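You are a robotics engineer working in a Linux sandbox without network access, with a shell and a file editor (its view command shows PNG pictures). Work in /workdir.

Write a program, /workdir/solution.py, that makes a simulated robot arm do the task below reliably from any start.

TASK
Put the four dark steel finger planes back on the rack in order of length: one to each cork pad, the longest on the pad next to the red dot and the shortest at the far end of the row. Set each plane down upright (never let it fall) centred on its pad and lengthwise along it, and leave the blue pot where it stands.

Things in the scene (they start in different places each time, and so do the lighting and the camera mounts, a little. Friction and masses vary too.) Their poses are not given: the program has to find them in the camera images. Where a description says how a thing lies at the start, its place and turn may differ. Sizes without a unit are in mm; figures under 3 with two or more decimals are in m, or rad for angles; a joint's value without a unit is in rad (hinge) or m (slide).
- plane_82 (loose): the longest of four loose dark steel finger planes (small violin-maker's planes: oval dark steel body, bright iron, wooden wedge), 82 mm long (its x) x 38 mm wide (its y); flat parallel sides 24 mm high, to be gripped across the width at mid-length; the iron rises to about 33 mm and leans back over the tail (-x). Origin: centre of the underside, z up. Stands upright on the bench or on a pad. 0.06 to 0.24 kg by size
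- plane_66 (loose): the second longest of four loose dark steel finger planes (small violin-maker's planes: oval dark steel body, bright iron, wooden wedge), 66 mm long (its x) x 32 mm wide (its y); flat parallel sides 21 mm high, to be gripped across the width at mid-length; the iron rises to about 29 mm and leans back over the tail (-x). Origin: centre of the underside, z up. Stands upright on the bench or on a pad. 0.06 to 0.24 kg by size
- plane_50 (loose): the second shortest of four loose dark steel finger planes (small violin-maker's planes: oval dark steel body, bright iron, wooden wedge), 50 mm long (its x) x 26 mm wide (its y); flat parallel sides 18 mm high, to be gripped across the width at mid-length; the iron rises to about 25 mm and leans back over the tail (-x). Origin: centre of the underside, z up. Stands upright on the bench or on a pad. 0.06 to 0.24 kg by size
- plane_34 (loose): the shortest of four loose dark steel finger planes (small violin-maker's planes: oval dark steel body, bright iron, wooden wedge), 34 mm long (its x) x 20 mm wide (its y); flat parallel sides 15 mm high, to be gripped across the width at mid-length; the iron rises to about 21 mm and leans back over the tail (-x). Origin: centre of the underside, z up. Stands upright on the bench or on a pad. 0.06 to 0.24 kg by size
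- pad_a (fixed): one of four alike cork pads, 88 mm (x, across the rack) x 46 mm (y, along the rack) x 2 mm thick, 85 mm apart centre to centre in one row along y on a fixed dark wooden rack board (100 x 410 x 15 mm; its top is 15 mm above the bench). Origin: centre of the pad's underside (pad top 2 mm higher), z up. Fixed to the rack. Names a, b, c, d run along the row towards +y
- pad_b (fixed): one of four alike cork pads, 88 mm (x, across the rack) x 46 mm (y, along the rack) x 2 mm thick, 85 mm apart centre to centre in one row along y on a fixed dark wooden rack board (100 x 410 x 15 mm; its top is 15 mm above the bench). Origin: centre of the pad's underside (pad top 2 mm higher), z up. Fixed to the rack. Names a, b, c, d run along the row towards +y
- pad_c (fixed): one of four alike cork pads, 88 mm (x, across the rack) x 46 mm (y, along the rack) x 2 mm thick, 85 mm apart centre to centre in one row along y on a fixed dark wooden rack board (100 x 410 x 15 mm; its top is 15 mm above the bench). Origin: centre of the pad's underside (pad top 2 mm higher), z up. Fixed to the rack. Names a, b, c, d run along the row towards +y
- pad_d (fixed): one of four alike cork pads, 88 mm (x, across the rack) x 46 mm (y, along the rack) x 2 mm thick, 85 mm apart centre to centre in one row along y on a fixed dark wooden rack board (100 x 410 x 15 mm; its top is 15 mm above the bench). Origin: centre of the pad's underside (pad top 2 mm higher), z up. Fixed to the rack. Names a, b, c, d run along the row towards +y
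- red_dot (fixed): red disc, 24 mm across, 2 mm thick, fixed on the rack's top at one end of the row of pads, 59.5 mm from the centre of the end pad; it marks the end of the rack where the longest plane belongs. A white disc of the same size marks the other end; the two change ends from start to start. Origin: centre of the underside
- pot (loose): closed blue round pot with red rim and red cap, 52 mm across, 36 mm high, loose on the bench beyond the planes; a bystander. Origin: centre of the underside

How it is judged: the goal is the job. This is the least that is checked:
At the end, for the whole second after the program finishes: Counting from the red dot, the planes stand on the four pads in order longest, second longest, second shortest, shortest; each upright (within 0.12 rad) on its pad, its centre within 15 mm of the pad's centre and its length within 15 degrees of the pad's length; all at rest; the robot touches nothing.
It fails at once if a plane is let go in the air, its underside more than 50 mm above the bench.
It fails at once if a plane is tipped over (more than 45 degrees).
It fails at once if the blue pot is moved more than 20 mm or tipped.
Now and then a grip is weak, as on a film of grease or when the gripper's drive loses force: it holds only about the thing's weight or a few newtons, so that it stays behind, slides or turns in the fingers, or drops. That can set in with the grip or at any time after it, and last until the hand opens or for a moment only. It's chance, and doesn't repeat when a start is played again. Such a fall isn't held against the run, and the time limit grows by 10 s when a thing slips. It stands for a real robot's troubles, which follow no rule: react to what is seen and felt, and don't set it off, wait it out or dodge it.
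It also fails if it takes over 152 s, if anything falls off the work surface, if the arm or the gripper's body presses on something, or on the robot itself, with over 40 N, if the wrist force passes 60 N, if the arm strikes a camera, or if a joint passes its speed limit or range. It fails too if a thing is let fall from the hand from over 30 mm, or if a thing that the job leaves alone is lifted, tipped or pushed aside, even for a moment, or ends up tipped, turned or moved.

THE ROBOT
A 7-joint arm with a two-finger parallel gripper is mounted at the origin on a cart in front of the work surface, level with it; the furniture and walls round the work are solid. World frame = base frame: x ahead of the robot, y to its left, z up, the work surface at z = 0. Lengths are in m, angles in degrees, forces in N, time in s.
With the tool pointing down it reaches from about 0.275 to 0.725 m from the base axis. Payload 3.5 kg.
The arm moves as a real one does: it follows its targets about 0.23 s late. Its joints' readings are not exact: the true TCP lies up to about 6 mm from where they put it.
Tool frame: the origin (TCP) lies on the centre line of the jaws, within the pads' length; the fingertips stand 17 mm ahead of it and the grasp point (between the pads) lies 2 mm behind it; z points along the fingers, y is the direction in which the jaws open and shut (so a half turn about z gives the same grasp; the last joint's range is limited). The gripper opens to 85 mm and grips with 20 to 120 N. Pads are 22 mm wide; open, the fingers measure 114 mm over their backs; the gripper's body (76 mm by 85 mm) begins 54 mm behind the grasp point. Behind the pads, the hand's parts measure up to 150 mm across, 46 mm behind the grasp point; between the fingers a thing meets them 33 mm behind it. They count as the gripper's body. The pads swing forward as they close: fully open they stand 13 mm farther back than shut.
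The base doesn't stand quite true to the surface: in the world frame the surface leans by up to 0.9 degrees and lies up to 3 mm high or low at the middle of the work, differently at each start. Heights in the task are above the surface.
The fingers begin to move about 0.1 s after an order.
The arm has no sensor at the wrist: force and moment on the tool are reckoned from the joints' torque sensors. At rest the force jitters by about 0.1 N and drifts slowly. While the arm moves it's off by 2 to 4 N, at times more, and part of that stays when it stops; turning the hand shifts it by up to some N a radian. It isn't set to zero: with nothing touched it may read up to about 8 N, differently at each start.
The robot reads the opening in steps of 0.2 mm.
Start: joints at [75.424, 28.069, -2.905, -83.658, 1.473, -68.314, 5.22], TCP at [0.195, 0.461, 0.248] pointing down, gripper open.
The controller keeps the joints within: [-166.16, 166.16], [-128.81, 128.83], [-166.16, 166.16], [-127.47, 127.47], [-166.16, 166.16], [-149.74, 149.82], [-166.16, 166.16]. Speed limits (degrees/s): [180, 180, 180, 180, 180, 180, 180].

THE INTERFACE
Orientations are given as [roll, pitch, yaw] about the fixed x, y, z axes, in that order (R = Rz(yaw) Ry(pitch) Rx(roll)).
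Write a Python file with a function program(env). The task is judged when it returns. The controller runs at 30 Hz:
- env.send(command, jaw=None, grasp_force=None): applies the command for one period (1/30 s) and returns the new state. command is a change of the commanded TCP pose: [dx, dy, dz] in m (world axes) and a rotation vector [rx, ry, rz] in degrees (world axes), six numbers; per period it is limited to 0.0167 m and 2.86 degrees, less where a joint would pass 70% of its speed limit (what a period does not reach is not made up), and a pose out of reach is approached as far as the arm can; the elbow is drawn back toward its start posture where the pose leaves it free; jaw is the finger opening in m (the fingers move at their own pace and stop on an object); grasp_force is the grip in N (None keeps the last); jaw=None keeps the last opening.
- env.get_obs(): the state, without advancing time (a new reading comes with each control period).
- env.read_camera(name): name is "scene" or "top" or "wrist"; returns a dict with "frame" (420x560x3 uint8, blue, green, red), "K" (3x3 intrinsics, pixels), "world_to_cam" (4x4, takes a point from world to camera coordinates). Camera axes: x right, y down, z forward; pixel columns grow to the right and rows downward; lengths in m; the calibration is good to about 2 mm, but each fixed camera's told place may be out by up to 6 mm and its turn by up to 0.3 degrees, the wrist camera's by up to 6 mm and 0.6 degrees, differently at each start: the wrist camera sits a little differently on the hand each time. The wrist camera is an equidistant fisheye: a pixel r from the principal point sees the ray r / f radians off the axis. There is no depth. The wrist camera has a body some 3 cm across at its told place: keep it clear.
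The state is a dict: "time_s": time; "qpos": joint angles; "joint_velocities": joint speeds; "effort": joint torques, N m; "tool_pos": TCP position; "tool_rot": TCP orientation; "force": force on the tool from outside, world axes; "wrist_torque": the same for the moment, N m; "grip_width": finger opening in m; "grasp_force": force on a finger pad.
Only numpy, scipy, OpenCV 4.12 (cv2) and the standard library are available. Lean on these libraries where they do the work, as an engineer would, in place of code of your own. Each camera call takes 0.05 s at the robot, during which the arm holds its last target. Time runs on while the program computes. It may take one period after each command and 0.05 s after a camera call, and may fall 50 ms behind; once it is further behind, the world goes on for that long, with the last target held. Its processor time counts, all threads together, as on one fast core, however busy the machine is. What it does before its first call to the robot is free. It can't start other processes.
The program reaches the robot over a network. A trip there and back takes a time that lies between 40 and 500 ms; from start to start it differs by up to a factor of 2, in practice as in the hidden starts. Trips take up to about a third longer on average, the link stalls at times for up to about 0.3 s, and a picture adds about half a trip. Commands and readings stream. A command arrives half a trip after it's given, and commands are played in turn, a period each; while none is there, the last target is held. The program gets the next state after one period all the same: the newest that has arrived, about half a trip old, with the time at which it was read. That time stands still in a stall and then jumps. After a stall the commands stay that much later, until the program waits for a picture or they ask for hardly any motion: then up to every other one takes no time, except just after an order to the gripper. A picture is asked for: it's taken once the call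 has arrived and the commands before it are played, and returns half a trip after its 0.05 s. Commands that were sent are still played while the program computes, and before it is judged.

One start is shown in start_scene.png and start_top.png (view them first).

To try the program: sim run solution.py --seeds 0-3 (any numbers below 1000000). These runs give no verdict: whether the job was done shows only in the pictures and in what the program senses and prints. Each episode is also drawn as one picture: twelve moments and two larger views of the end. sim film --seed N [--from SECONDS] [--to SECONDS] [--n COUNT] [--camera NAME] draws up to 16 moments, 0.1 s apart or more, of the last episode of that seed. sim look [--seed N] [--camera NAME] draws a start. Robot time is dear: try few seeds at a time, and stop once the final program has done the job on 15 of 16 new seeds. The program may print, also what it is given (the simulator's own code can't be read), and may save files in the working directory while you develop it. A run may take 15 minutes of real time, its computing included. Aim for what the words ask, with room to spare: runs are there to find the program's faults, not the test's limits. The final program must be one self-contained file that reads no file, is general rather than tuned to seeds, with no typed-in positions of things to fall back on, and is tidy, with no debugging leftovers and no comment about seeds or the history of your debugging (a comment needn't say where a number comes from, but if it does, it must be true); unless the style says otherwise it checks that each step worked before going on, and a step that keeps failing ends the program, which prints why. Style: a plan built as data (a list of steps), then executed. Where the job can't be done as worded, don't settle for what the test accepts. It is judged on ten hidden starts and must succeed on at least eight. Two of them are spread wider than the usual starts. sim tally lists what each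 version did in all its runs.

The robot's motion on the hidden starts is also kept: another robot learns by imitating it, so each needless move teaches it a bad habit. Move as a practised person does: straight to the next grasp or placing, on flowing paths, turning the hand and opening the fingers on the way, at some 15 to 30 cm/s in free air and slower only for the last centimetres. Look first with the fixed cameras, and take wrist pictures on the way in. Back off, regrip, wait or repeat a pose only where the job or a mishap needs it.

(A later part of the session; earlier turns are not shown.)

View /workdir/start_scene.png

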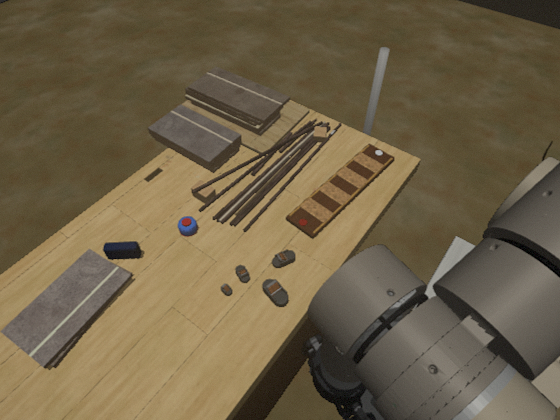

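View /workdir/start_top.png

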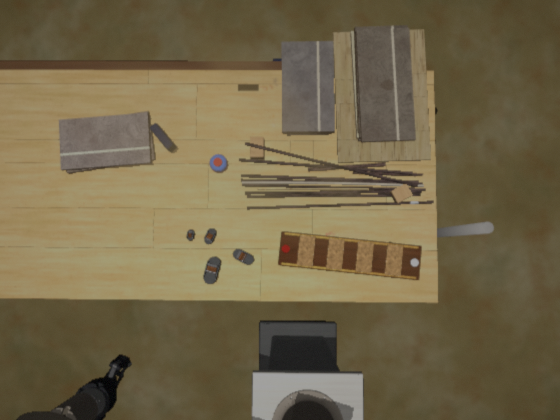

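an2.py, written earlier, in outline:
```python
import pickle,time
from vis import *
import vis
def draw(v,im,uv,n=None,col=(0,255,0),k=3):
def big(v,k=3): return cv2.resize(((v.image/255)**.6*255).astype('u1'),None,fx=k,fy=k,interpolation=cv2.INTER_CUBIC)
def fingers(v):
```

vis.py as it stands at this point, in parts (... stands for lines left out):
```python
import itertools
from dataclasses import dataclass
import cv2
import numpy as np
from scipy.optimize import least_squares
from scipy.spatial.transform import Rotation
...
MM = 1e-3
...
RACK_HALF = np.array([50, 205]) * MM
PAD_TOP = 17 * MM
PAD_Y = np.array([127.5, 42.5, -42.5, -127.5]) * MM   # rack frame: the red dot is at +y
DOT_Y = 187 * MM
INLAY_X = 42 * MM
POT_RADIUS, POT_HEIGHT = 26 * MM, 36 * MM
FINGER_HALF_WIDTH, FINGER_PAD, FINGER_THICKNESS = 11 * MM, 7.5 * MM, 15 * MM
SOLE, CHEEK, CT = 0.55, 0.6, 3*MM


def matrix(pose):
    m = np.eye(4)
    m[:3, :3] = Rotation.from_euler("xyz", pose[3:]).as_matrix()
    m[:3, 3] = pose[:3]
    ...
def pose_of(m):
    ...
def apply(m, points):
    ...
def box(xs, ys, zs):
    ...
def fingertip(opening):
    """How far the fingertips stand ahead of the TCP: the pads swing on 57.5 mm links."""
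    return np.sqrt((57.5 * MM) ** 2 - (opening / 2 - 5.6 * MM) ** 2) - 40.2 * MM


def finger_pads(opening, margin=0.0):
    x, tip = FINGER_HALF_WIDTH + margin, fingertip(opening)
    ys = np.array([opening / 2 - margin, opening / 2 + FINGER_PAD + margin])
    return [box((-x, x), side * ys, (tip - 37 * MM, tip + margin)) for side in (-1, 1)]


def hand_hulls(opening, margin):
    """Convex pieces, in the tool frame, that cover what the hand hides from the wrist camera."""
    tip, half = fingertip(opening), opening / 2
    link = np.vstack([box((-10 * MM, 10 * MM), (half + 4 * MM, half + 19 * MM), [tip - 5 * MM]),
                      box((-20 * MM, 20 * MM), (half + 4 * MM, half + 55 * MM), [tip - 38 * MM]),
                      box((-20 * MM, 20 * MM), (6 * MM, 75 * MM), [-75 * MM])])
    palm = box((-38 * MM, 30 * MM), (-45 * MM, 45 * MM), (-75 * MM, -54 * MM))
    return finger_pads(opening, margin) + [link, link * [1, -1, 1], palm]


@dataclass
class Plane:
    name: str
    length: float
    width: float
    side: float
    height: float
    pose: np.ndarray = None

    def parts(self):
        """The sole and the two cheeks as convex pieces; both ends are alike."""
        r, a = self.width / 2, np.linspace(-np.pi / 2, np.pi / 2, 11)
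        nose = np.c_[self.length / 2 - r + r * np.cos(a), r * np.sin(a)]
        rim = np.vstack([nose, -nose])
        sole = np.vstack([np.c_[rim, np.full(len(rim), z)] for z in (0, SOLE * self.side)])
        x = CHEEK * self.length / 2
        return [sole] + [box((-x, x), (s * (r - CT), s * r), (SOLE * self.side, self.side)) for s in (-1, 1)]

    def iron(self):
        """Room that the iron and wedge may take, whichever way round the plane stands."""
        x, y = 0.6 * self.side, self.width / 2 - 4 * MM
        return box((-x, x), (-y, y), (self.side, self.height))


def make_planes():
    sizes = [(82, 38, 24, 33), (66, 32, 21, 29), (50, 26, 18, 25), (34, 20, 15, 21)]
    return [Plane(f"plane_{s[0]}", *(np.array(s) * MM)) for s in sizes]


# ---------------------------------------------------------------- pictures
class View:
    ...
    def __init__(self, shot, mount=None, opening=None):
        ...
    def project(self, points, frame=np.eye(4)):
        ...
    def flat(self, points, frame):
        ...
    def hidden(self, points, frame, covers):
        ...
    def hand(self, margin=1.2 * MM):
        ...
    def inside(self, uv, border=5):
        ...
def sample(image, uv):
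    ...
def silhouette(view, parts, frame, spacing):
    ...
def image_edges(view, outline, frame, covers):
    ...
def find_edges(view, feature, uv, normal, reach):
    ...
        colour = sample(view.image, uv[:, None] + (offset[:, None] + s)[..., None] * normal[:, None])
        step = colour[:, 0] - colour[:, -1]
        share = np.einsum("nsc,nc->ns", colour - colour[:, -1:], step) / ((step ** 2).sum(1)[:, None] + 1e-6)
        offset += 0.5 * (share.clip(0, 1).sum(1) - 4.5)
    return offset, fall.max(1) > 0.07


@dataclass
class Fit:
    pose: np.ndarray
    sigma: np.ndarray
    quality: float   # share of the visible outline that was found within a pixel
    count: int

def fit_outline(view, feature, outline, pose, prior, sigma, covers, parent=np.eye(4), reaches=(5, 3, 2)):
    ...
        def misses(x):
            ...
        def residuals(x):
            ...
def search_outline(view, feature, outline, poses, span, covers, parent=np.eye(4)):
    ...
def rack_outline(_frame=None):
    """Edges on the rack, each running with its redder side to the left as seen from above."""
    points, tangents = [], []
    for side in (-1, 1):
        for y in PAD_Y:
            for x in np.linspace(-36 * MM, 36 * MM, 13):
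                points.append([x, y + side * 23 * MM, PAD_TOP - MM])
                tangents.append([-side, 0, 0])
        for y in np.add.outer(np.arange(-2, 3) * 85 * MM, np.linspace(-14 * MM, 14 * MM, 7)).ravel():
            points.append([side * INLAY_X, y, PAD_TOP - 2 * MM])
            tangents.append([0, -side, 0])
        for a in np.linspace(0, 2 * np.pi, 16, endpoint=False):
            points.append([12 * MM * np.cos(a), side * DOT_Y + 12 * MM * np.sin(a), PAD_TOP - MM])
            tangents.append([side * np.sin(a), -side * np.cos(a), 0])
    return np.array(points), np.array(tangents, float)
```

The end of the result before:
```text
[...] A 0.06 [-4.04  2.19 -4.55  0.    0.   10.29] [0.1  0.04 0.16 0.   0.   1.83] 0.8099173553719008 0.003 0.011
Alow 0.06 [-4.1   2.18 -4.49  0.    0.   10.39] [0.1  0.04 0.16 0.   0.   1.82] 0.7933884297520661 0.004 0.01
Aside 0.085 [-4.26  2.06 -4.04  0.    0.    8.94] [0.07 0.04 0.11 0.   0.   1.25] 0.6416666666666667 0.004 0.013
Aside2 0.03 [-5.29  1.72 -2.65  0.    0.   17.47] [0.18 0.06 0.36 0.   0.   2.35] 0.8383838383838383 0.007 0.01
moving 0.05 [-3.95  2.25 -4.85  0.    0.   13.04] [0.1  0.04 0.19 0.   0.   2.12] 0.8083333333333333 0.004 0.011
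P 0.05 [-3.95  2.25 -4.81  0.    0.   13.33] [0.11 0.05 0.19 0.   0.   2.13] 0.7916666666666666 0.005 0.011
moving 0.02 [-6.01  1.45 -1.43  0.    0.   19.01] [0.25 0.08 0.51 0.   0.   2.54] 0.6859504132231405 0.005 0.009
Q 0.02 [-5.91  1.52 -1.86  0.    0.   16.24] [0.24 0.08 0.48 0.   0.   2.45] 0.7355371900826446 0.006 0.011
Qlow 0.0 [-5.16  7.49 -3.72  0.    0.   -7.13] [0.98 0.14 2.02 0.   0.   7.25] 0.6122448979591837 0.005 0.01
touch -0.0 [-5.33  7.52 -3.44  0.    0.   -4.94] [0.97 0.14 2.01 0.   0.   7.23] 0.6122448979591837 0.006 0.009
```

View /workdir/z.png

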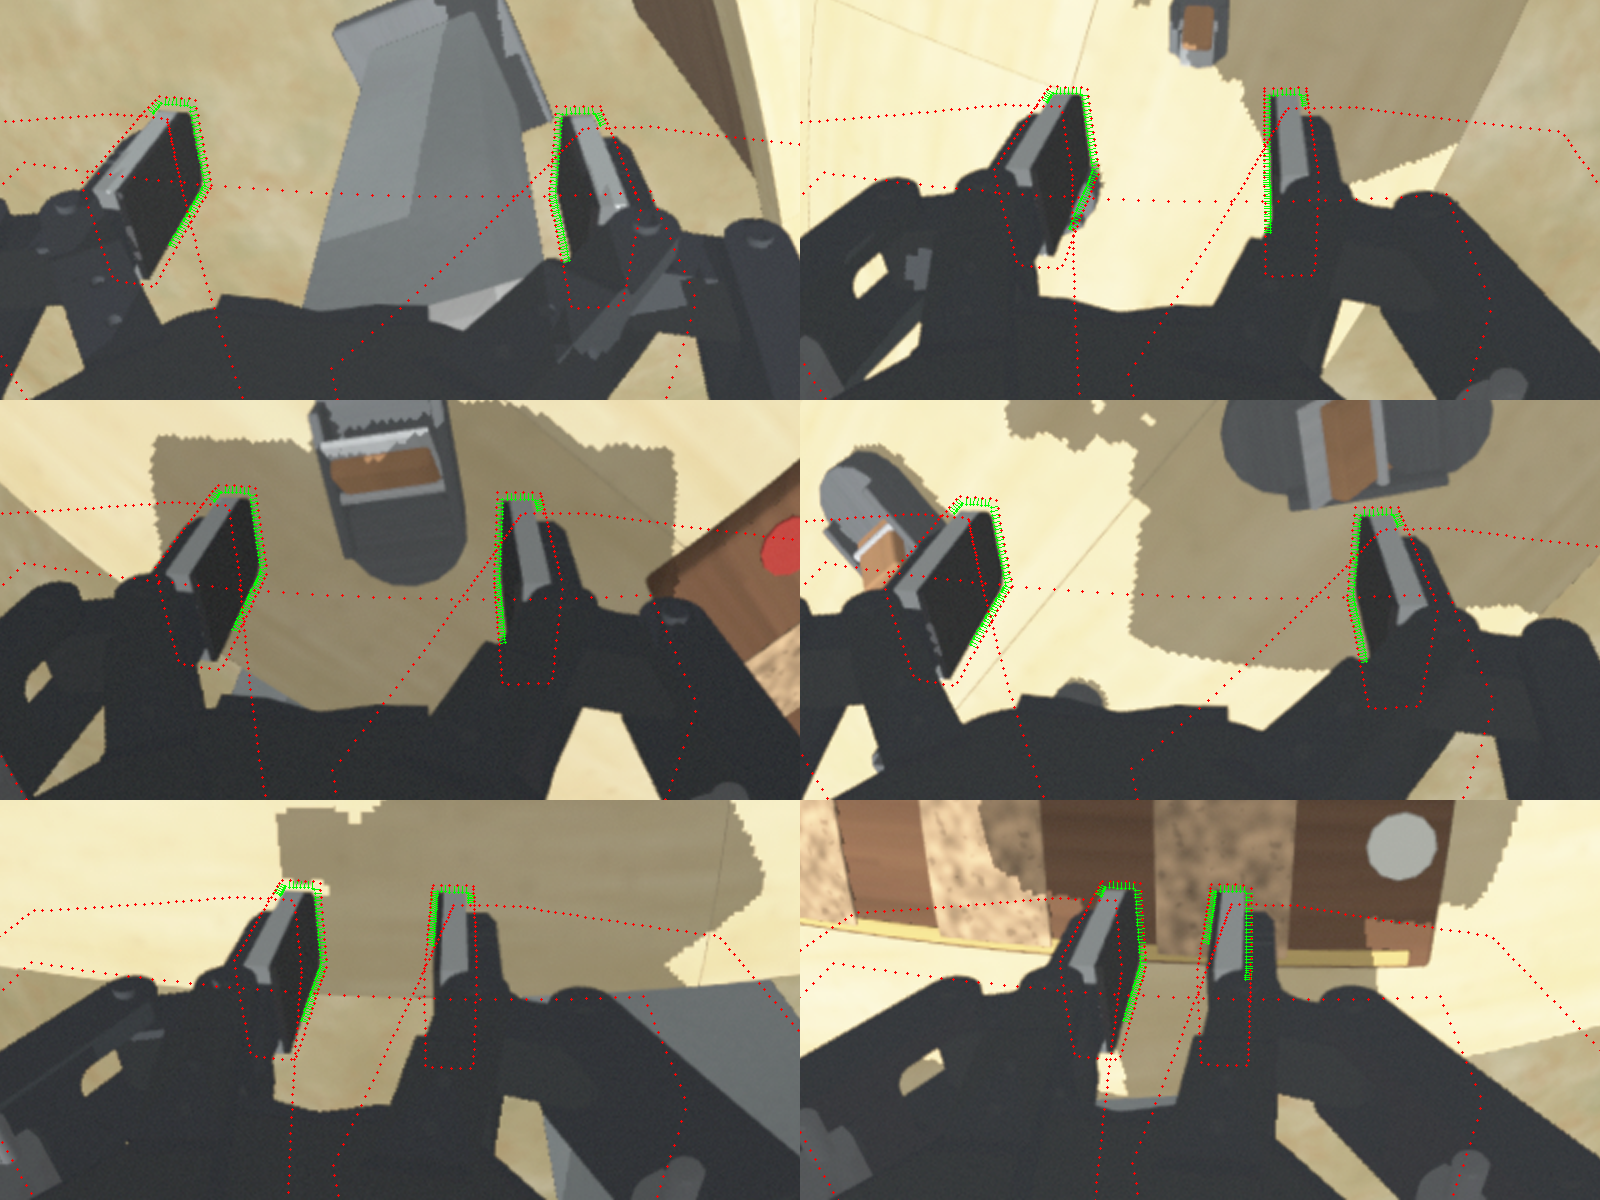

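```bash
cd /workdir; python3 - <<'E'
import re
s=open('vis.py').read()
a=s.index('    link = np.vstack'); b=s.index('@dataclass\nclass Plane')
s=s[:a]+'''    finger = np.vstack([box((-8 * MM, 8 * MM), (half + 4 * MM, half + 16 * MM), [tip - 7 * MM]),
                        box((-13 * MM, 13 * MM), (half + 1 * MM, half + 19 * MM), [tip - 40 * MM])])
    links = np.vstack([box((-19 * MM, 19 * MM), (half + 0 * MM, half + 32 * MM), [tip - 47 * MM]),
                       box((-19 * MM, 19 * MM), (10 * MM, 65 * MM), [-85 * MM])])
    palm = box((-38 * MM, 14 * MM), (-45 * MM, 45 * MM), (-90 * MM, -64 * MM))
    return finger_pads(opening, margin) + [finger, finger * [1, -1, 1], links, links * [1, -1, 1], palm]


'''+s[b:]
open('vis.py','w').write(s)
E
cat > an3.py <<'E'
from an2 import *
top=View(pics[0]['c'])
T=np.linalg.inv(top.to_cam)
def bp(u,v,z):
    r=T[:3,:3]@np.linalg.inv(pics[0]['c']['K'])@[u,v,1];return T[:3,3]+r*(z-T[2,3])/r[2]
planes=make_planes()
for pl,uv,yaw in zip(planes,[(224,256),(177.5,223),(135,244),(167.5,257)],[45,-15,50,-75]):
    p=bp(*uv,.015);pl.pose=np.r_[p[:2],0,0,0,np.radians(yaw)]
a,b=bp(266,235,.017),bp(393,258,.017);rack=np.r_[(a+b)[:2]/2,0,0,0,np.arctan2(*(a-b)[1::-1])-np.pi/2]
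mount2=matrix(np.r_[4*MM,-2.2*MM,4.6*MM,0,0,0])@mount
def mk(p,m2):
    v=View(p['c'],mount,p['o']['grip_width']);v.to_cam=np.linalg.inv(v.tool@m2);return v
if __name__=='__main__':
  ims=[]
  for p in pics[2:]:
    v=mk(p,mount2);im=big(v,2)
    for pl in planes:
        if not v.inside(v.project(pl.pose[None,:3]),25)[0]: continue
        t=time.process_time()
        ol=lambda fr:silhouette(v,pl.parts(),fr,pl.length/30)
        q=search_outline(v,v.steel,ol,[pl.pose+[0,0,0,0,0,d] for d in np.radians([-20,-10,0,10,20])],.02,v.hand())
        f=fit_outline(v,v.steel,ol,q,q,[.01,.01,.006,0,0,.2],v.hand())
        print(p['tag'],pl.name,f.pose[:3]*1e3,np.degrees(f.pose[5]).round(1),f.sigma[:3]*1e3,round(f.quality,2),f.count,round(time.process_time()-t,3))
        _,uv,n=image_edges(v,ol,matrix(f.pose),v.hand());draw(v,im,uv,k=2)
    t=time.process_time();RO=rack_outline();ol=lambda fr:RO
    q=search_outline(v,v.red,ol,[rack],.025,v.hand())
    f=fit_outline(v,v.red,ol,q,q,[.01,.01,.006,.01,.01,.05],v.hand())
    print(p['tag'],'RACK',f.pose[:3]*1e3,np.degrees(f.pose[3:]),f.sigma[:3]*1e3,round(f.quality,2),f.count,round(time.process_time()-t,3))
    _,uv,n=image_edges(v,ol,matrix(f.pose),v.hand());draw(v,im,uv,n,k=2)
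    for h,_ in v.hand():
        pts,_t=silhouette(v,[h],v.tool,2*MM);draw(v,im,v.project(pts,v.tool),col=(0,0,255),k=2)
    ims.append(im)
  cv2.imwrite('z.png',np.vstack([np.hstack([ims[2],ims[5]]),np.hstack([ims[6],ims[9]])]))
E
python3 an3.py
```

View /workdir/z.png

```text
moving plane_66 [570.46 384.64   3.55] -13.2 [0.23 0.1  0.61] 0.78 73 0.015
moving plane_50 [509.28 510.34   4.67] 49.6 [0.14 0.44 0.68] 0.87 84 0.011
moving plane_34 [472.24 413.06   5.34] -74.5 [0.06 0.21 0.74] 0.88 90 0.012
moving RACK [501.22 -60.36   0.  ] [  0.    0.  -10.1] [10. 10.  6.] 0.0 0 0.001
B plane_66 [570.3  383.74   3.88] -13.1 [0.17 0.13 0.48] 0.8 75 0.012
B plane_50 [510.17 510.72   1.02] 39.8 [0.24 2.97 3.81] 1.0 25 0.011
B plane_34 [471.95 414.95  -1.55] -72.4 [0.05 0.25 0.69] 0.91 96 0.011
B RACK [501.22 -60.36   0.  ] [  0.    0.  -10.1] [10. 10.  6.] 0.0 0 0.001
Blow plane_66 [570.2  383.58   3.59] -13.0 [0.15 0.11 0.33] 0.73 69 0.012
Blow plane_50 [507.73 515.66  -1.78] 56.2 [0.26 3.46 3.6 ] 0.82 23 0.011
Blow plane_34 [471.57 414.12   1.24] -72.3 [0.04 0.21 0.53] 0.88 92 0.011
Blow RACK [501.22 -60.36   0.  ] [  0.    0.  -10.1] [10. 10.  6.] 0.0 0 0.001
moving plane_82 [473.93 248.15   5.51] 48.7 [0.11 0.09 0.31] 0.76 67 0.013
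moving plane_66 [569.09 384.33   4.74] -12.6 [0.07 0.16 0.34] 0.81 76 0.012
moving plane_34 [470.51 415.17   3.29] -73.5 [0.31 0.47 0.82] 0.75 79 0.011
moving RACK [502.26 -64.68  -4.02] [  0.07  -0.16 -10.34] [0.95 0.47 0.9 ] 1.0 43 0.007
A plane_82 [473.58 247.93   6.05] 48.2 [0.13 0.1  0.36] 0.84 76 0.012
A plane_34 [470.95 414.2    5.4 ] -74.2 [0.29 0.48 0.87] 0.71 76 0.016
A RACK [501.54 -63.37  -3.15] [  0.5    0.25 -10.41] [0.09 0.6  0.38] 1.0 136 0.007
Alow plane_82 [473.8  247.83   6.58] 48.5 [0.1  0.08 0.26] 0.71 65 0.014
Alow plane_34 [470.47 414.82   4.11] -73.5 [0.28 0.45 0.7 ] 0.76 81 0.012
Alow RACK [501.67 -64.04  -2.85] [  0.45   0.29 -10.45] [0.11 0.65 0.34] 1.0 110 0.007
Aside plane_82 [473.94 247.56   1.4 ] 49.4 [0.09 0.09 0.27] 0.84 76 0.013
Aside plane_66 [570.25 385.36   3.6 ] -9.8 [0.32 0.73 0.84] 0.82 42 0.011
Aside plane_50 [506.84 506.36   0.  ] 30.0 [10. 10.  6.] 0.0 0 0.004
Aside plane_34 [469.27 412.28   5.19] -52.1 [0.99 2.55 2.74] 0.52 32 0.01
Aside RACK [503.96 -63.75  -2.71] [  0.1   -0.03 -10.12] [1.18 0.59 1.44] 1.0 18 0.006
Aside2 plane_82 [474.04 247.76   3.84] 48.7 [0.06 0.06 0.23] 0.87 77 0.013
Aside2 plane_66 [569.95 385.13   5.24] -13.3 [0.16 0.54 0.61] 0.89 56 0.011
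Aside2 plane_34 [471.64 415.01   5.47] -73.7 [0.09 0.77 0.84] 0.82 85 0.012
Aside2 RACK [503.6  -63.26  -1.8 ] [ -0.17   0.09 -10.47] [0.35 0.28 0.4 ] 1.0 58 0.008
moving plane_82 [473.43 250.37   0.83] 49.6 [0.14 0.35 0.44] 0.85 57 0.012
moving RACK [502.82 -61.97  -1.04] [  0.12  -0.54 -10.33] [0.12 0.13 0.17] 0.79 97 0.008
P plane_82 [474.07 249.04   2.41] 52.8 [0.8  2.28 2.04] 0.95 35 0.011
P RACK [503.16 -61.53   0.43] [  0.94  -0.91 -10.18] [0.11 0.05 0.1 ] 0.83 130 0.009
moving RACK [503.17 -62.37   1.95] [  1.08  -0.9  -10.21] [0.1  0.04 0.08] 0.81 158 0.014
Q RACK [502.57 -63.33   3.08] [  1.21  -0.47 -10.22] [0.13 0.06 0.12] 0.81 111 0.012
Qlow RACK [502.28 -63.74   3.2 ] [  1.35  -0.32 -10.26] [0.13 0.06 0.11] 0.86 83 0.01
touch RACK [502.2  -63.86   3.17] [  1.33  -0.31 -10.26] [0.12 0.06 0.1 ] 0.85 78 0.01
```

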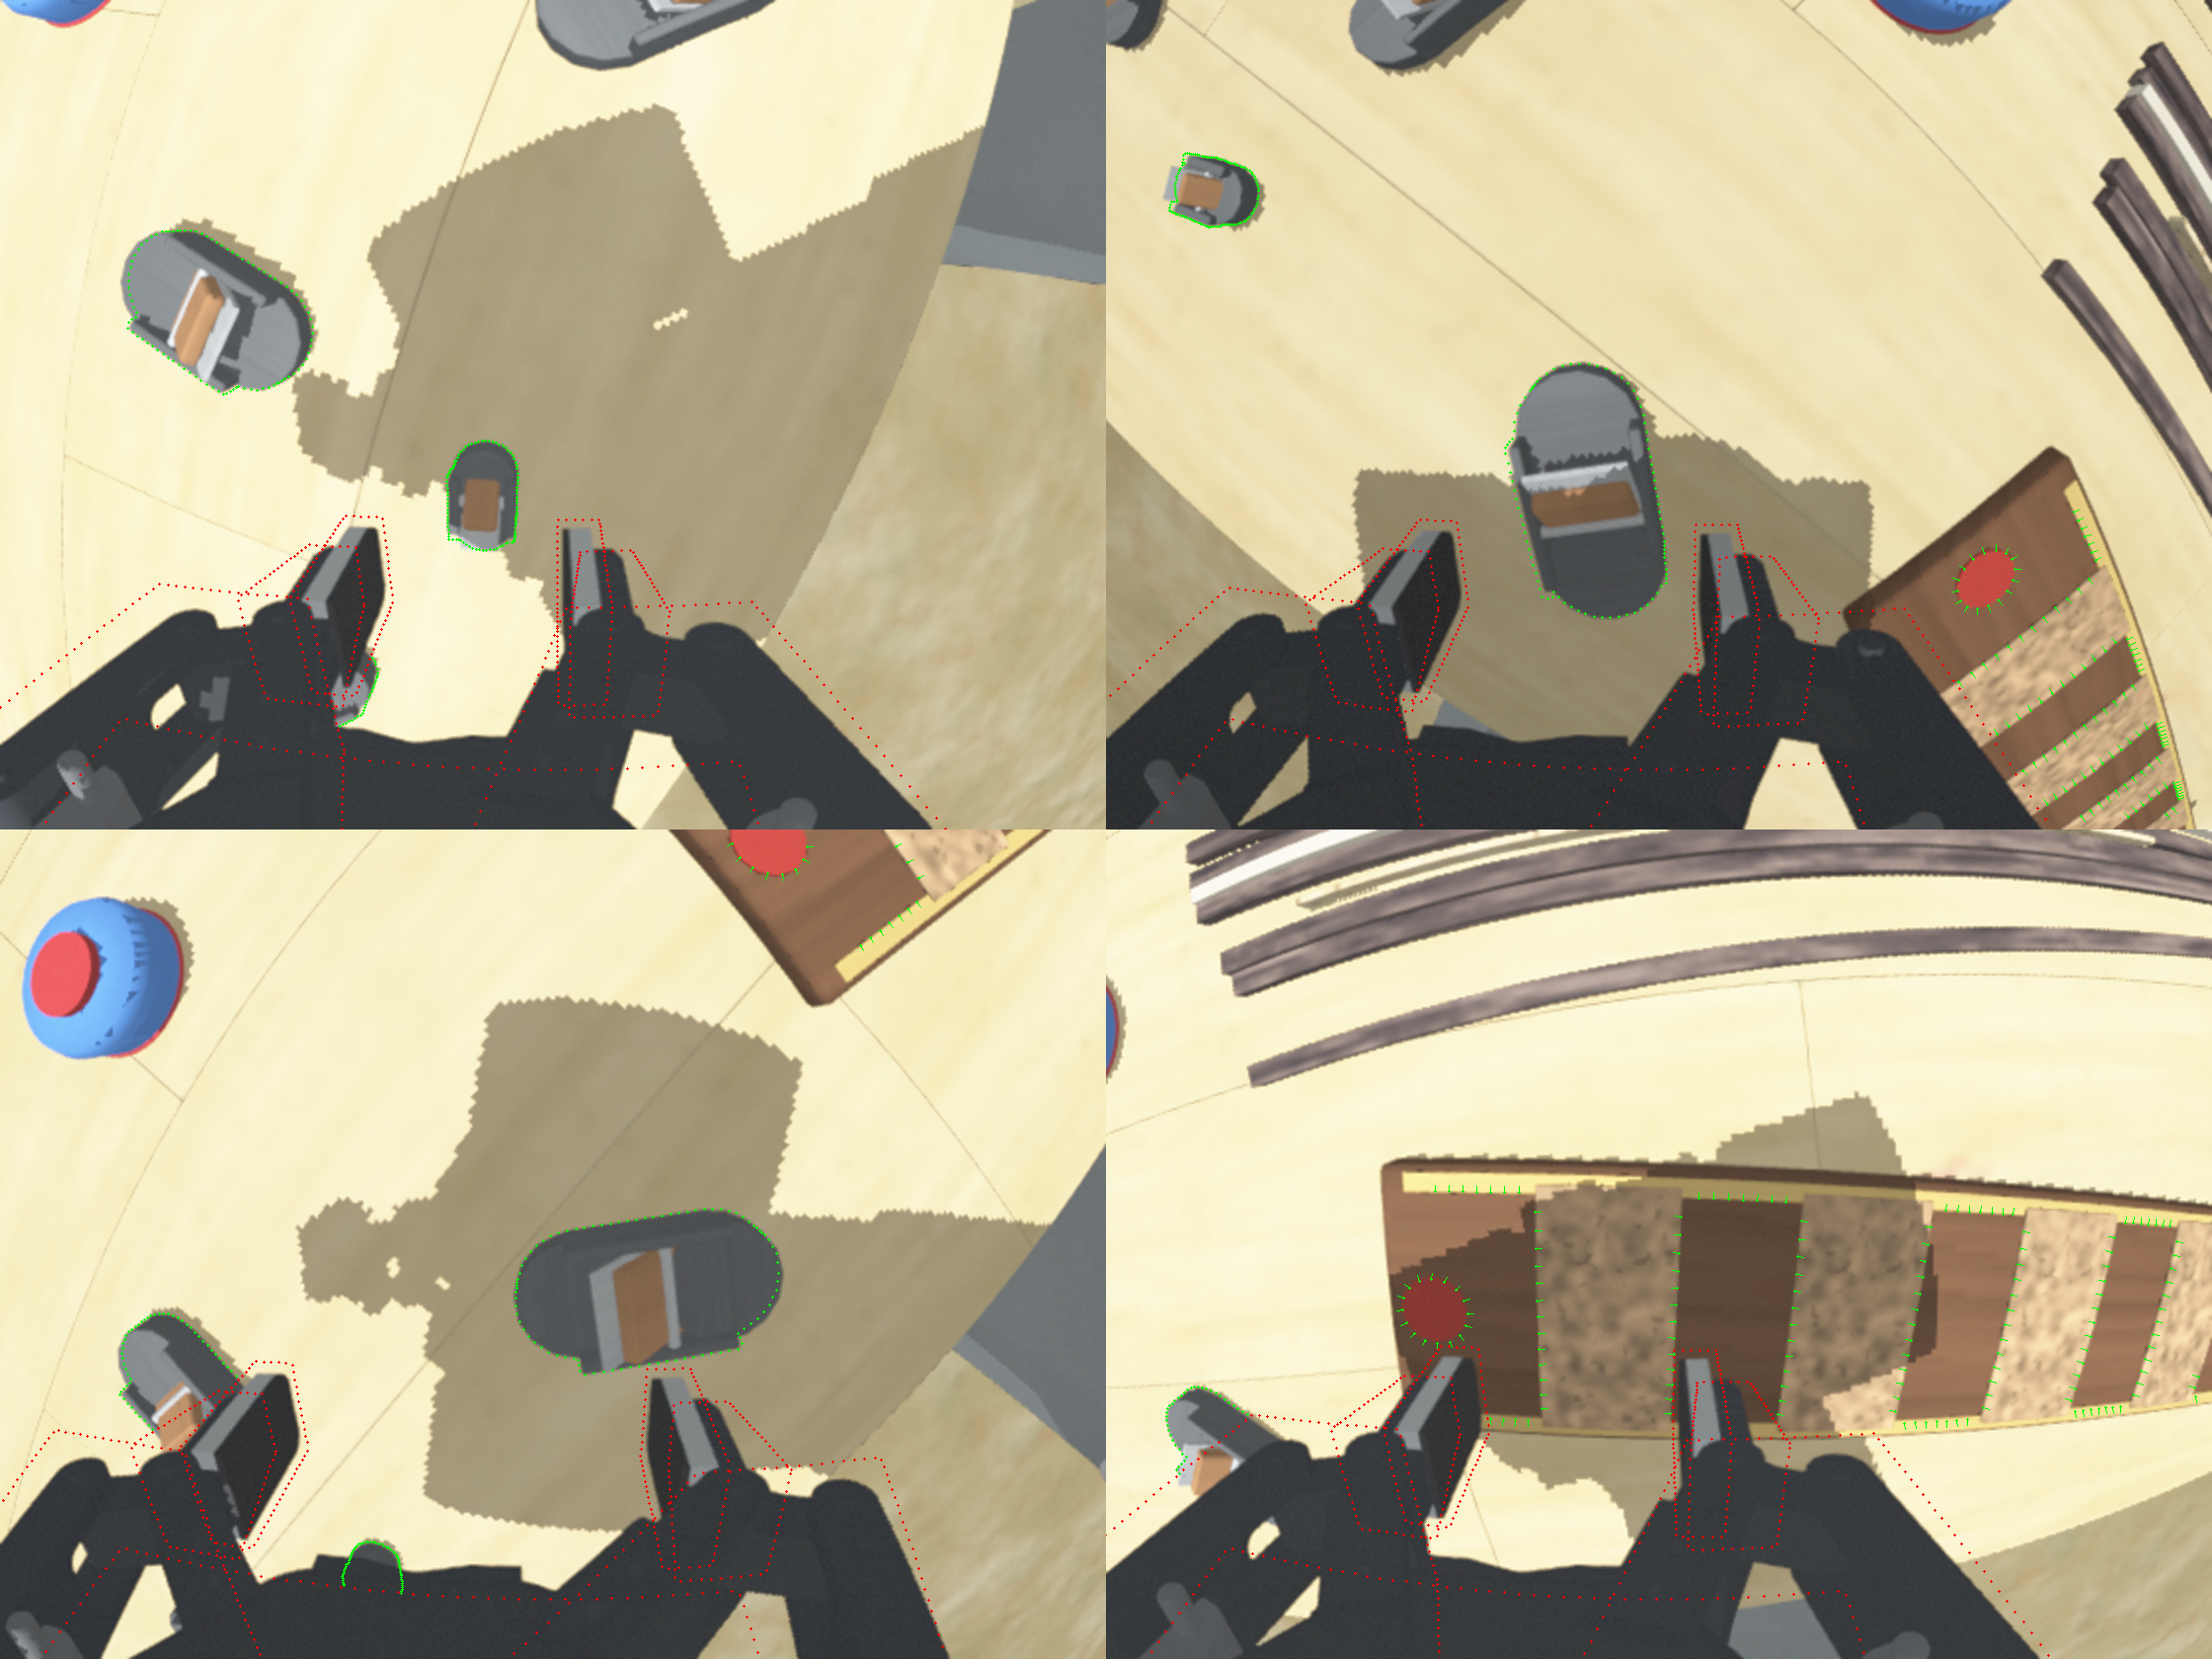

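```bash
cd /workdir; python3 - <<'E'
s=open('vis.py').read()
a=s.index('    def parts(self)'); b=s.index('def make_planes')
s=s[:a]+'''    def parts(self):
        """Convex pieces: nose, tail, two cheeks and the iron."""
        r, a = self.width / 2, np.linspace(-np.pi / 2, np.pi / 2, 11)
        rim = np.c_[self.length / 2 - r + r * np.cos(a), r * np.sin(a)]
        rim = np.vstack([rim, [[0, r], [0, -r]]])
        ends = [np.vstack([np.c_[s * rim, np.full(len(rim), z)] for z in (0, share * self.side)])
                for s, share in ((1, SH['nose']), (-1, SH['tail']))]
        x = SH['cheek'] * self.length / 2 + SH['cheek0']*MM
        cheeks = [box((-x, x), (s * (r - 3 * MM), s * r), (0, self.side)) for s in (-1, 1)]
        ys = (SH['iw']*MM - r, r - SH['iw']*MM)
        iron = np.vstack([box([-SH['ix'] * self.side-SH['ix0']*MM], ys, [self.height+SH['iz']*MM]), box((0, self.side / 2), ys, [self.side / 2])])
        return ends + cheeks + [iron]


'''+s[b:]
s=s.replace("SOLE, CHEEK, CT = 0.55, 0.6, 3*MM","SH=dict(nose=.8,tail=.55,cheek=.6,cheek0=0.,iw=4.,ix=.6,ix0=0.,iz=0.,gap=0.,fw=11.,ft=7.5,link=57.5,l0=5.6,inlay=41.)")
s=s.replace("np.sqrt((57.5 * MM) ** 2 - (opening / 2 - 5.6 * MM) ** 2) - 40.2 * MM","np.sqrt((SH['link'] * MM) ** 2 - (opening / 2 - SH['l0'] * MM) ** 2) - np.sqrt(SH['link']**2-SH['l0']**2) * MM+17*MM")
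s=s.replace("x, tip = FINGER_HALF_WIDTH + margin","x, tip = SH['fw']*MM + margin").replace("[opening / 2 - margin, opening / 2 + FINGER_PAD + margin]","[opening / 2 +SH['gap']*MM- margin, opening / 2 + SH['ft']*MM + margin]").replace("side * INLAY_X","side * SH['inlay']*MM")
s=s.replace("(-38 * MM, 14 * MM)","(-38 * MM, 21 * MM)")
open('vis.py','w').write(s)
E
cat > ba.py <<'E'
from an3 import *
from scipy.spatial import cKDTree
for pl,p in zip(planes,[(473.9,247.8,2,49),(570,384.5,2,-13),(509,510.5,2,50),(471.5,414.5,2,-73)]): pl.pose=np.r_[np.array(p[:3])*MM,0,0,np.radians(p[3])]
planes[0].pose[5]+=np.pi
rack=np.r_[.5028,-.0625,.001,0,0,np.radians(-10.25)]
P=pics[1:];V=[View(p['c'],mount,p['o']['grip_width']) for p in P]
def pol(v,pl,sp): 
    parts=pl.parts();return lambda fr:silhouette(v,parts,fr,sp)
def fol(v,sp=MM):
    tip=fingertip(v.opening)
    def outline(frame):
        p,t=silhouette(v,finger_pads(v.opening),frame,sp)
        keep=(p[:,2]>tip-6*MM)|((np.abs(p[:,1])<v.opening/2+2*MM)&(p[:,2]>tip-25*MM))
        return p[keep],t[keep]
    return outline
keys=[k for k in SH if k not in('link',)]
sc=dict(nose=.2,tail=.2,cheek=.1,cheek0=3,iw=2,ix=.3,ix0=3,iz=1,gap=2,fw=1,ft=2,link=2,l0=2,inlay=2)
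x0=np.r_[[4*MM,-2.2*MM,4.6*MM,0,0,0],rack,np.ravel([pl.pose[[0,1,2,5]] for pl in planes]),[SH[k] for k in keys],np.zeros(3*len(V))]
sg=np.r_[[.005]*3,[.006]*3,[.01,.01,.01,.01,.01,.1],[.01,.01,.01,.1]*4,[sc[k] for k in keys],[.0005]*(3*len(V))]
def setx(x):
    M=matrix(np.r_[x[:3],0,0,0])@mount@matrix(np.r_[0,0,0,x[3:6]])
    for i,k in enumerate(keys): SH[k]=x[28+i]
    for i,pl in enumerate(planes): pl.pose[[0,1,2,5]]=x[12+4*i:16+4*i]
    for i,v in enumerate(V):
        if not hasattr(v,'t0'): v.t0=v.tool.copy()
        v.tool=v.t0.copy();v.tool[:3,3]+=x[28+len(keys)+3*i:][:3];v.to_cam=np.linalg.inv(v.tool@M)
def model(v,kind,x,dense):
    if kind=='f': return fol(v,MM/dense),v.tool,[],v.steel
    if kind=='r': RO=rack_outline();return (lambda fr:RO),matrix(x[6:12]),v.hand(),v.red
    pl=planes[kind];return pol(v,pl,pl.length/40/dense),matrix(pl.pose),v.hand(),v.steel
x=x0.copy()
setx(x)
for pl in planes[1:]:
    for d in (0,np.pi):
        print(pl.name,d,[round(fit_outline(v,v.steel,pol(v,pl,.002),pl.pose+[0,0,0,0,0,d],pl.pose+[0,0,0,0,0,d],[.01,.01,.006,0,0,.2],v.hand()).quality,2) for v in V[1:9]])
import sys
for i in map(int,sys.argv[1:]): x[15+4*i]+=np.pi;x0[15+4*i]+=np.pi
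for it,reach in enumerate((5,3,2)):
    setx(x);obs=[]
    for v in V[1:]:
        for kind in ['f','r',0,1,2,3]:
            if kind=='f' and v.opening<.01: continue
            ol,fr,cov,ft=model(v,kind,x,1);pts,uv,n=image_edges(v,ol,fr,cov)
            if len(uv)<40: continue
            off,ok=find_edges(v,ft,uv,n,reach)
            if ok.mean()>.6: obs.append((v,kind,(uv+off[:,None]*n)[ok]))
    def res(x,rep=False):
        setx(x);out=[(x-x0)/sg*2]
        for v,kind,q in obs:
            ol,fr,cov,ft=model(v,kind,x,2);pts,tg=ol(fr);uv=v.project(pts,fr);t=v.project(pts+.0003*tg,fr)-uv
            n=np.c_[t[:,1],-t[:,0]]/(np.linalg.norm(t,axis=1,keepdims=True)+1e-9);j=cKDTree(uv).query(q)[1]
            r=((uv[j]-q)*n[j]).sum(1)
            if rep: print(P[V.index(v)]['tag'],kind,len(r),np.median(r).round(2),np.median(abs(r)).round(2),(abs(r)<1).mean().round(2))
            r=r/(.15*reach);out.append(np.sign(r)*np.sqrt(np.log1p(r*r)))
        return np.concatenate(out)
    for k in range(4):
        r=res(x);J=np.stack([(res(x+.02*sg*e)-r)/.02 for e in np.eye(len(x))],1);x=x-1.3*np.linalg.lstsq(J,r,rcond=None)[0]*sg
    print(x[:3]*1e3,np.degrees(x[3:6]),x[6:9]*1e3,np.degrees(x[9:12]),'\n',x[12:28].reshape(4,4)*[1e3,1e3,1e3,57.3],{k:round(float(x[28+i]),2) for i,k in enumerate(keys)},(r**2).sum())
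res(x,True);print((x[28+len(keys):].reshape(-1,3)*1e3))
print('pad at touch',apply(matrix(x[6:12]),np.array([[0,PAD_Y[3],PAD_TOP]]))*1e3,V[-1].tool[:3,3]*1e3)
ims=[]
for v,kind,q in obs:
    if kind=='r' or (kind=='f' and len(ims)>5): continue
    ol,fr,cov,ft=model(v,kind,x,1);pts,uv,n=image_edges(v,ol,fr,cov);im=big(v,3);draw(v,im,uv);c=(uv.mean(0)*3).astype(int);im=cv2.copyMakeBorder(im,200,200,200,200,0);ims.append(im[c[1]:c[1]+400,c[0]:c[0]+400])
ims=(ims+[ims[0]*0]*20)[:20];cv2.imwrite('z.png',np.vstack([np.hstack(ims[i*5:i*5+5]) for i in range(4)]))
E
time python3 ba.py
```

View /workdir/z.png

```text
plane_66 0 [0.92, 0.93, 0.94, 0.89, 0.9, 0.97, 0.94, 0.81]
plane_66 3.141592653589793 [0.78, 0.76, 0.73, 0.7, 0.83, 0.92, 0.75, 0.67]
plane_50 0 [0.79, 1.0, 1.0, 0.81, 0.79, 1.0, 0.0, 0.0]
plane_50 3.141592653589793 [0.89, 1.0, 1.0, 0.93, 0.88, 1.0, 0.0, 0.0]
plane_34 0 [0.86, 0.91, 0.84, 0.84, 0.85, 0.88, 1.0, 0.91]
plane_34 3.141592653589793 [0.86, 0.95, 0.81, 0.8, 0.85, 0.8, 1.0, 0.87]
[ 4.95 -2.49  2.93] [-0.21  0.25  0.26] [503.52 -62.3    2.71] [  0.42  -0.02 -10.23] 
 [[474.58 247.58   4.51 228.86]
 [570.39 383.65   6.36 -13.13]
 [509.59 509.36   6.93  49.05]
 [472.63 413.63   6.27 -73.9 ]] {'nose': 0.71, 'tail': 0.53, 'cheek': 0.6, 'cheek0': -1.16, 'iw': 4.42, 'ix': 0.76, 'ix0': -1.49, 'iz': -0.45, 'gap': 0.11, 'fw': 9.86, 'ft': 6.92, 'l0': 4.83, 'inlay': 41.06} 1990.9153681387156
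[ 6.02 -1.99  1.11] [-0.21  0.11  0.17] [505.01 -61.46   4.46] [  0.6    0.03 -10.17] 
 [[475.8  248.2    6.7  228.88]
 [571.44 384.45   8.79 -13.2 ]
 [510.6  509.8   10.16  49.12]
 [473.67 414.25   8.8  -73.73]] {'nose': 0.72, 'tail': 0.52, 'cheek': 0.61, 'cheek0': -1.67, 'iw': 4.44, 'ix': 0.79, 'ix0': -2.08, 'iz': -0.08, 'gap': 0.43, 'fw': 10.13, 'ft': 7.55, 'l0': 3.84, 'inlay': 40.99} 3681.06409255567
[ 7.6  -1.22 -1.53] [-0.28 -0.05  0.1 ] [506.73 -60.63   6.97] [  0.77   0.08 -10.15] 
 [[477.49 248.53   9.51 228.9 ]
 [573.08 384.78  11.67 -13.2 ]
 [512.14 510.11  13.51  49.12]
 [475.29 414.47  12.12 -74.  ]] {'nose': 0.73, 'tail': 0.51, 'cheek': 0.62, 'cheek0': -2.03, 'iw': 4.37, 'ix': 0.82, 'ix0': -2.5, 'iz': -0.23, 'gap': 0.93, 'fw': 10.4, 'ft': 8.13, 'l0': 2.81, 'inlay': 40.94} 7002.536826501033
moving f 117 -0.1 0.24 0.95
moving 0 62 -0.11 0.32 0.89
moving 1 121 0.08 0.22 0.98
moving 2 124 0.1 0.28 0.81
moving 3 147 -0.12 0.37 0.9
B f 96 -0.05 0.24 0.92
B 0 69 -0.21 0.37 1.0
B 1 117 0.04 0.25 0.97
B 3 144 0.24 0.33 0.95
Blow f 117 -0.15 0.26 0.92
Blow 1 138 0.01 0.21 0.99
Blow 3 140 0.19 0.4 0.93
moving f 117 0.2 0.27 0.91
moving r 43 0.38 0.84 0.53
moving 0 119 0.23 0.28 1.0
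moving 1 132 -0.07 0.26 0.96
moving 2 76 -0.06 0.31 0.91
moving 3 146 0.05 0.16 0.97
A f 118 0.13 0.22 0.92
A r 147 0.15 0.22 1.0
A 0 136 -0.03 0.16 0.99
A 1 59 -0.11 0.19 0.97
A 2 67 -0.13 0.48 0.81
A 3 139 0.06 0.24 0.99
Alow f 118 0.12 0.24 0.92
Alow r 115 0.18 0.21 1.0
Alow 0 132 0.04 0.19 0.96
Alow 1 49 -0.23 0.27 0.98
Alow 3 145 0.1 0.19 0.99
Aside f 118 0.54 0.83 0.58
Aside 0 134 0.3 0.57 0.79
Aside 1 70 0.15 0.17 0.91
Aside2 f 95 -0.63 0.72 0.71
Aside2 r 58 -0.17 1.13 0.31
Aside2 0 126 -0.14 0.37 0.9
Aside2 1 82 -0.05 0.17 0.98
Aside2 3 132 0.01 0.17 0.96
moving f 118 -0.05 0.17 0.94
moving r 121 0.16 0.39 0.89
moving 0 78 0.21 0.42 0.92
P f 118 -0.08 0.17 0.9
P r 153 0.03 0.24 1.0
P 0 53 0.02 0.94 0.55
moving f 98 -0.13 0.79 0.65
moving r 193 -0.04 0.29 0.98
Q f 98 -0.77 0.95 0.51
Q r 134 -0.16 0.4 0.71
Qlow r 78 -0.16 1.24 0.46
touch r 67 -0.07 0.56 0.51
[[ 0.    0.   -0.  ]
 [ 1.67  2.6   1.98]
 [ 2.92  3.64  1.67]
 [ 3.15  4.2   1.24]
 [ 1.35  1.08  1.16]
 [ 1.86 -0.58  1.29]
 [ 1.53 -0.46  1.  ]
 [ 1.69  3.02  0.22]
 [ 0.38  0.83  0.34]
 [ 0.38  1.01 -0.23]
 [ 0.46  1.91 -0.4 ]
 [ 0.43  2.68 -1.42]
 [ 0.86  3.03 -1.41]
 [ 0.83  1.09  0.33]
 [ 0.81  0.86  0.34]]
pad at touch [[ 484.24 -186.35   22.27]] [ 482.56 -181.31   35.83]

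real	0m50.717s
user	0m55.006s
sys	0m0.288s
```

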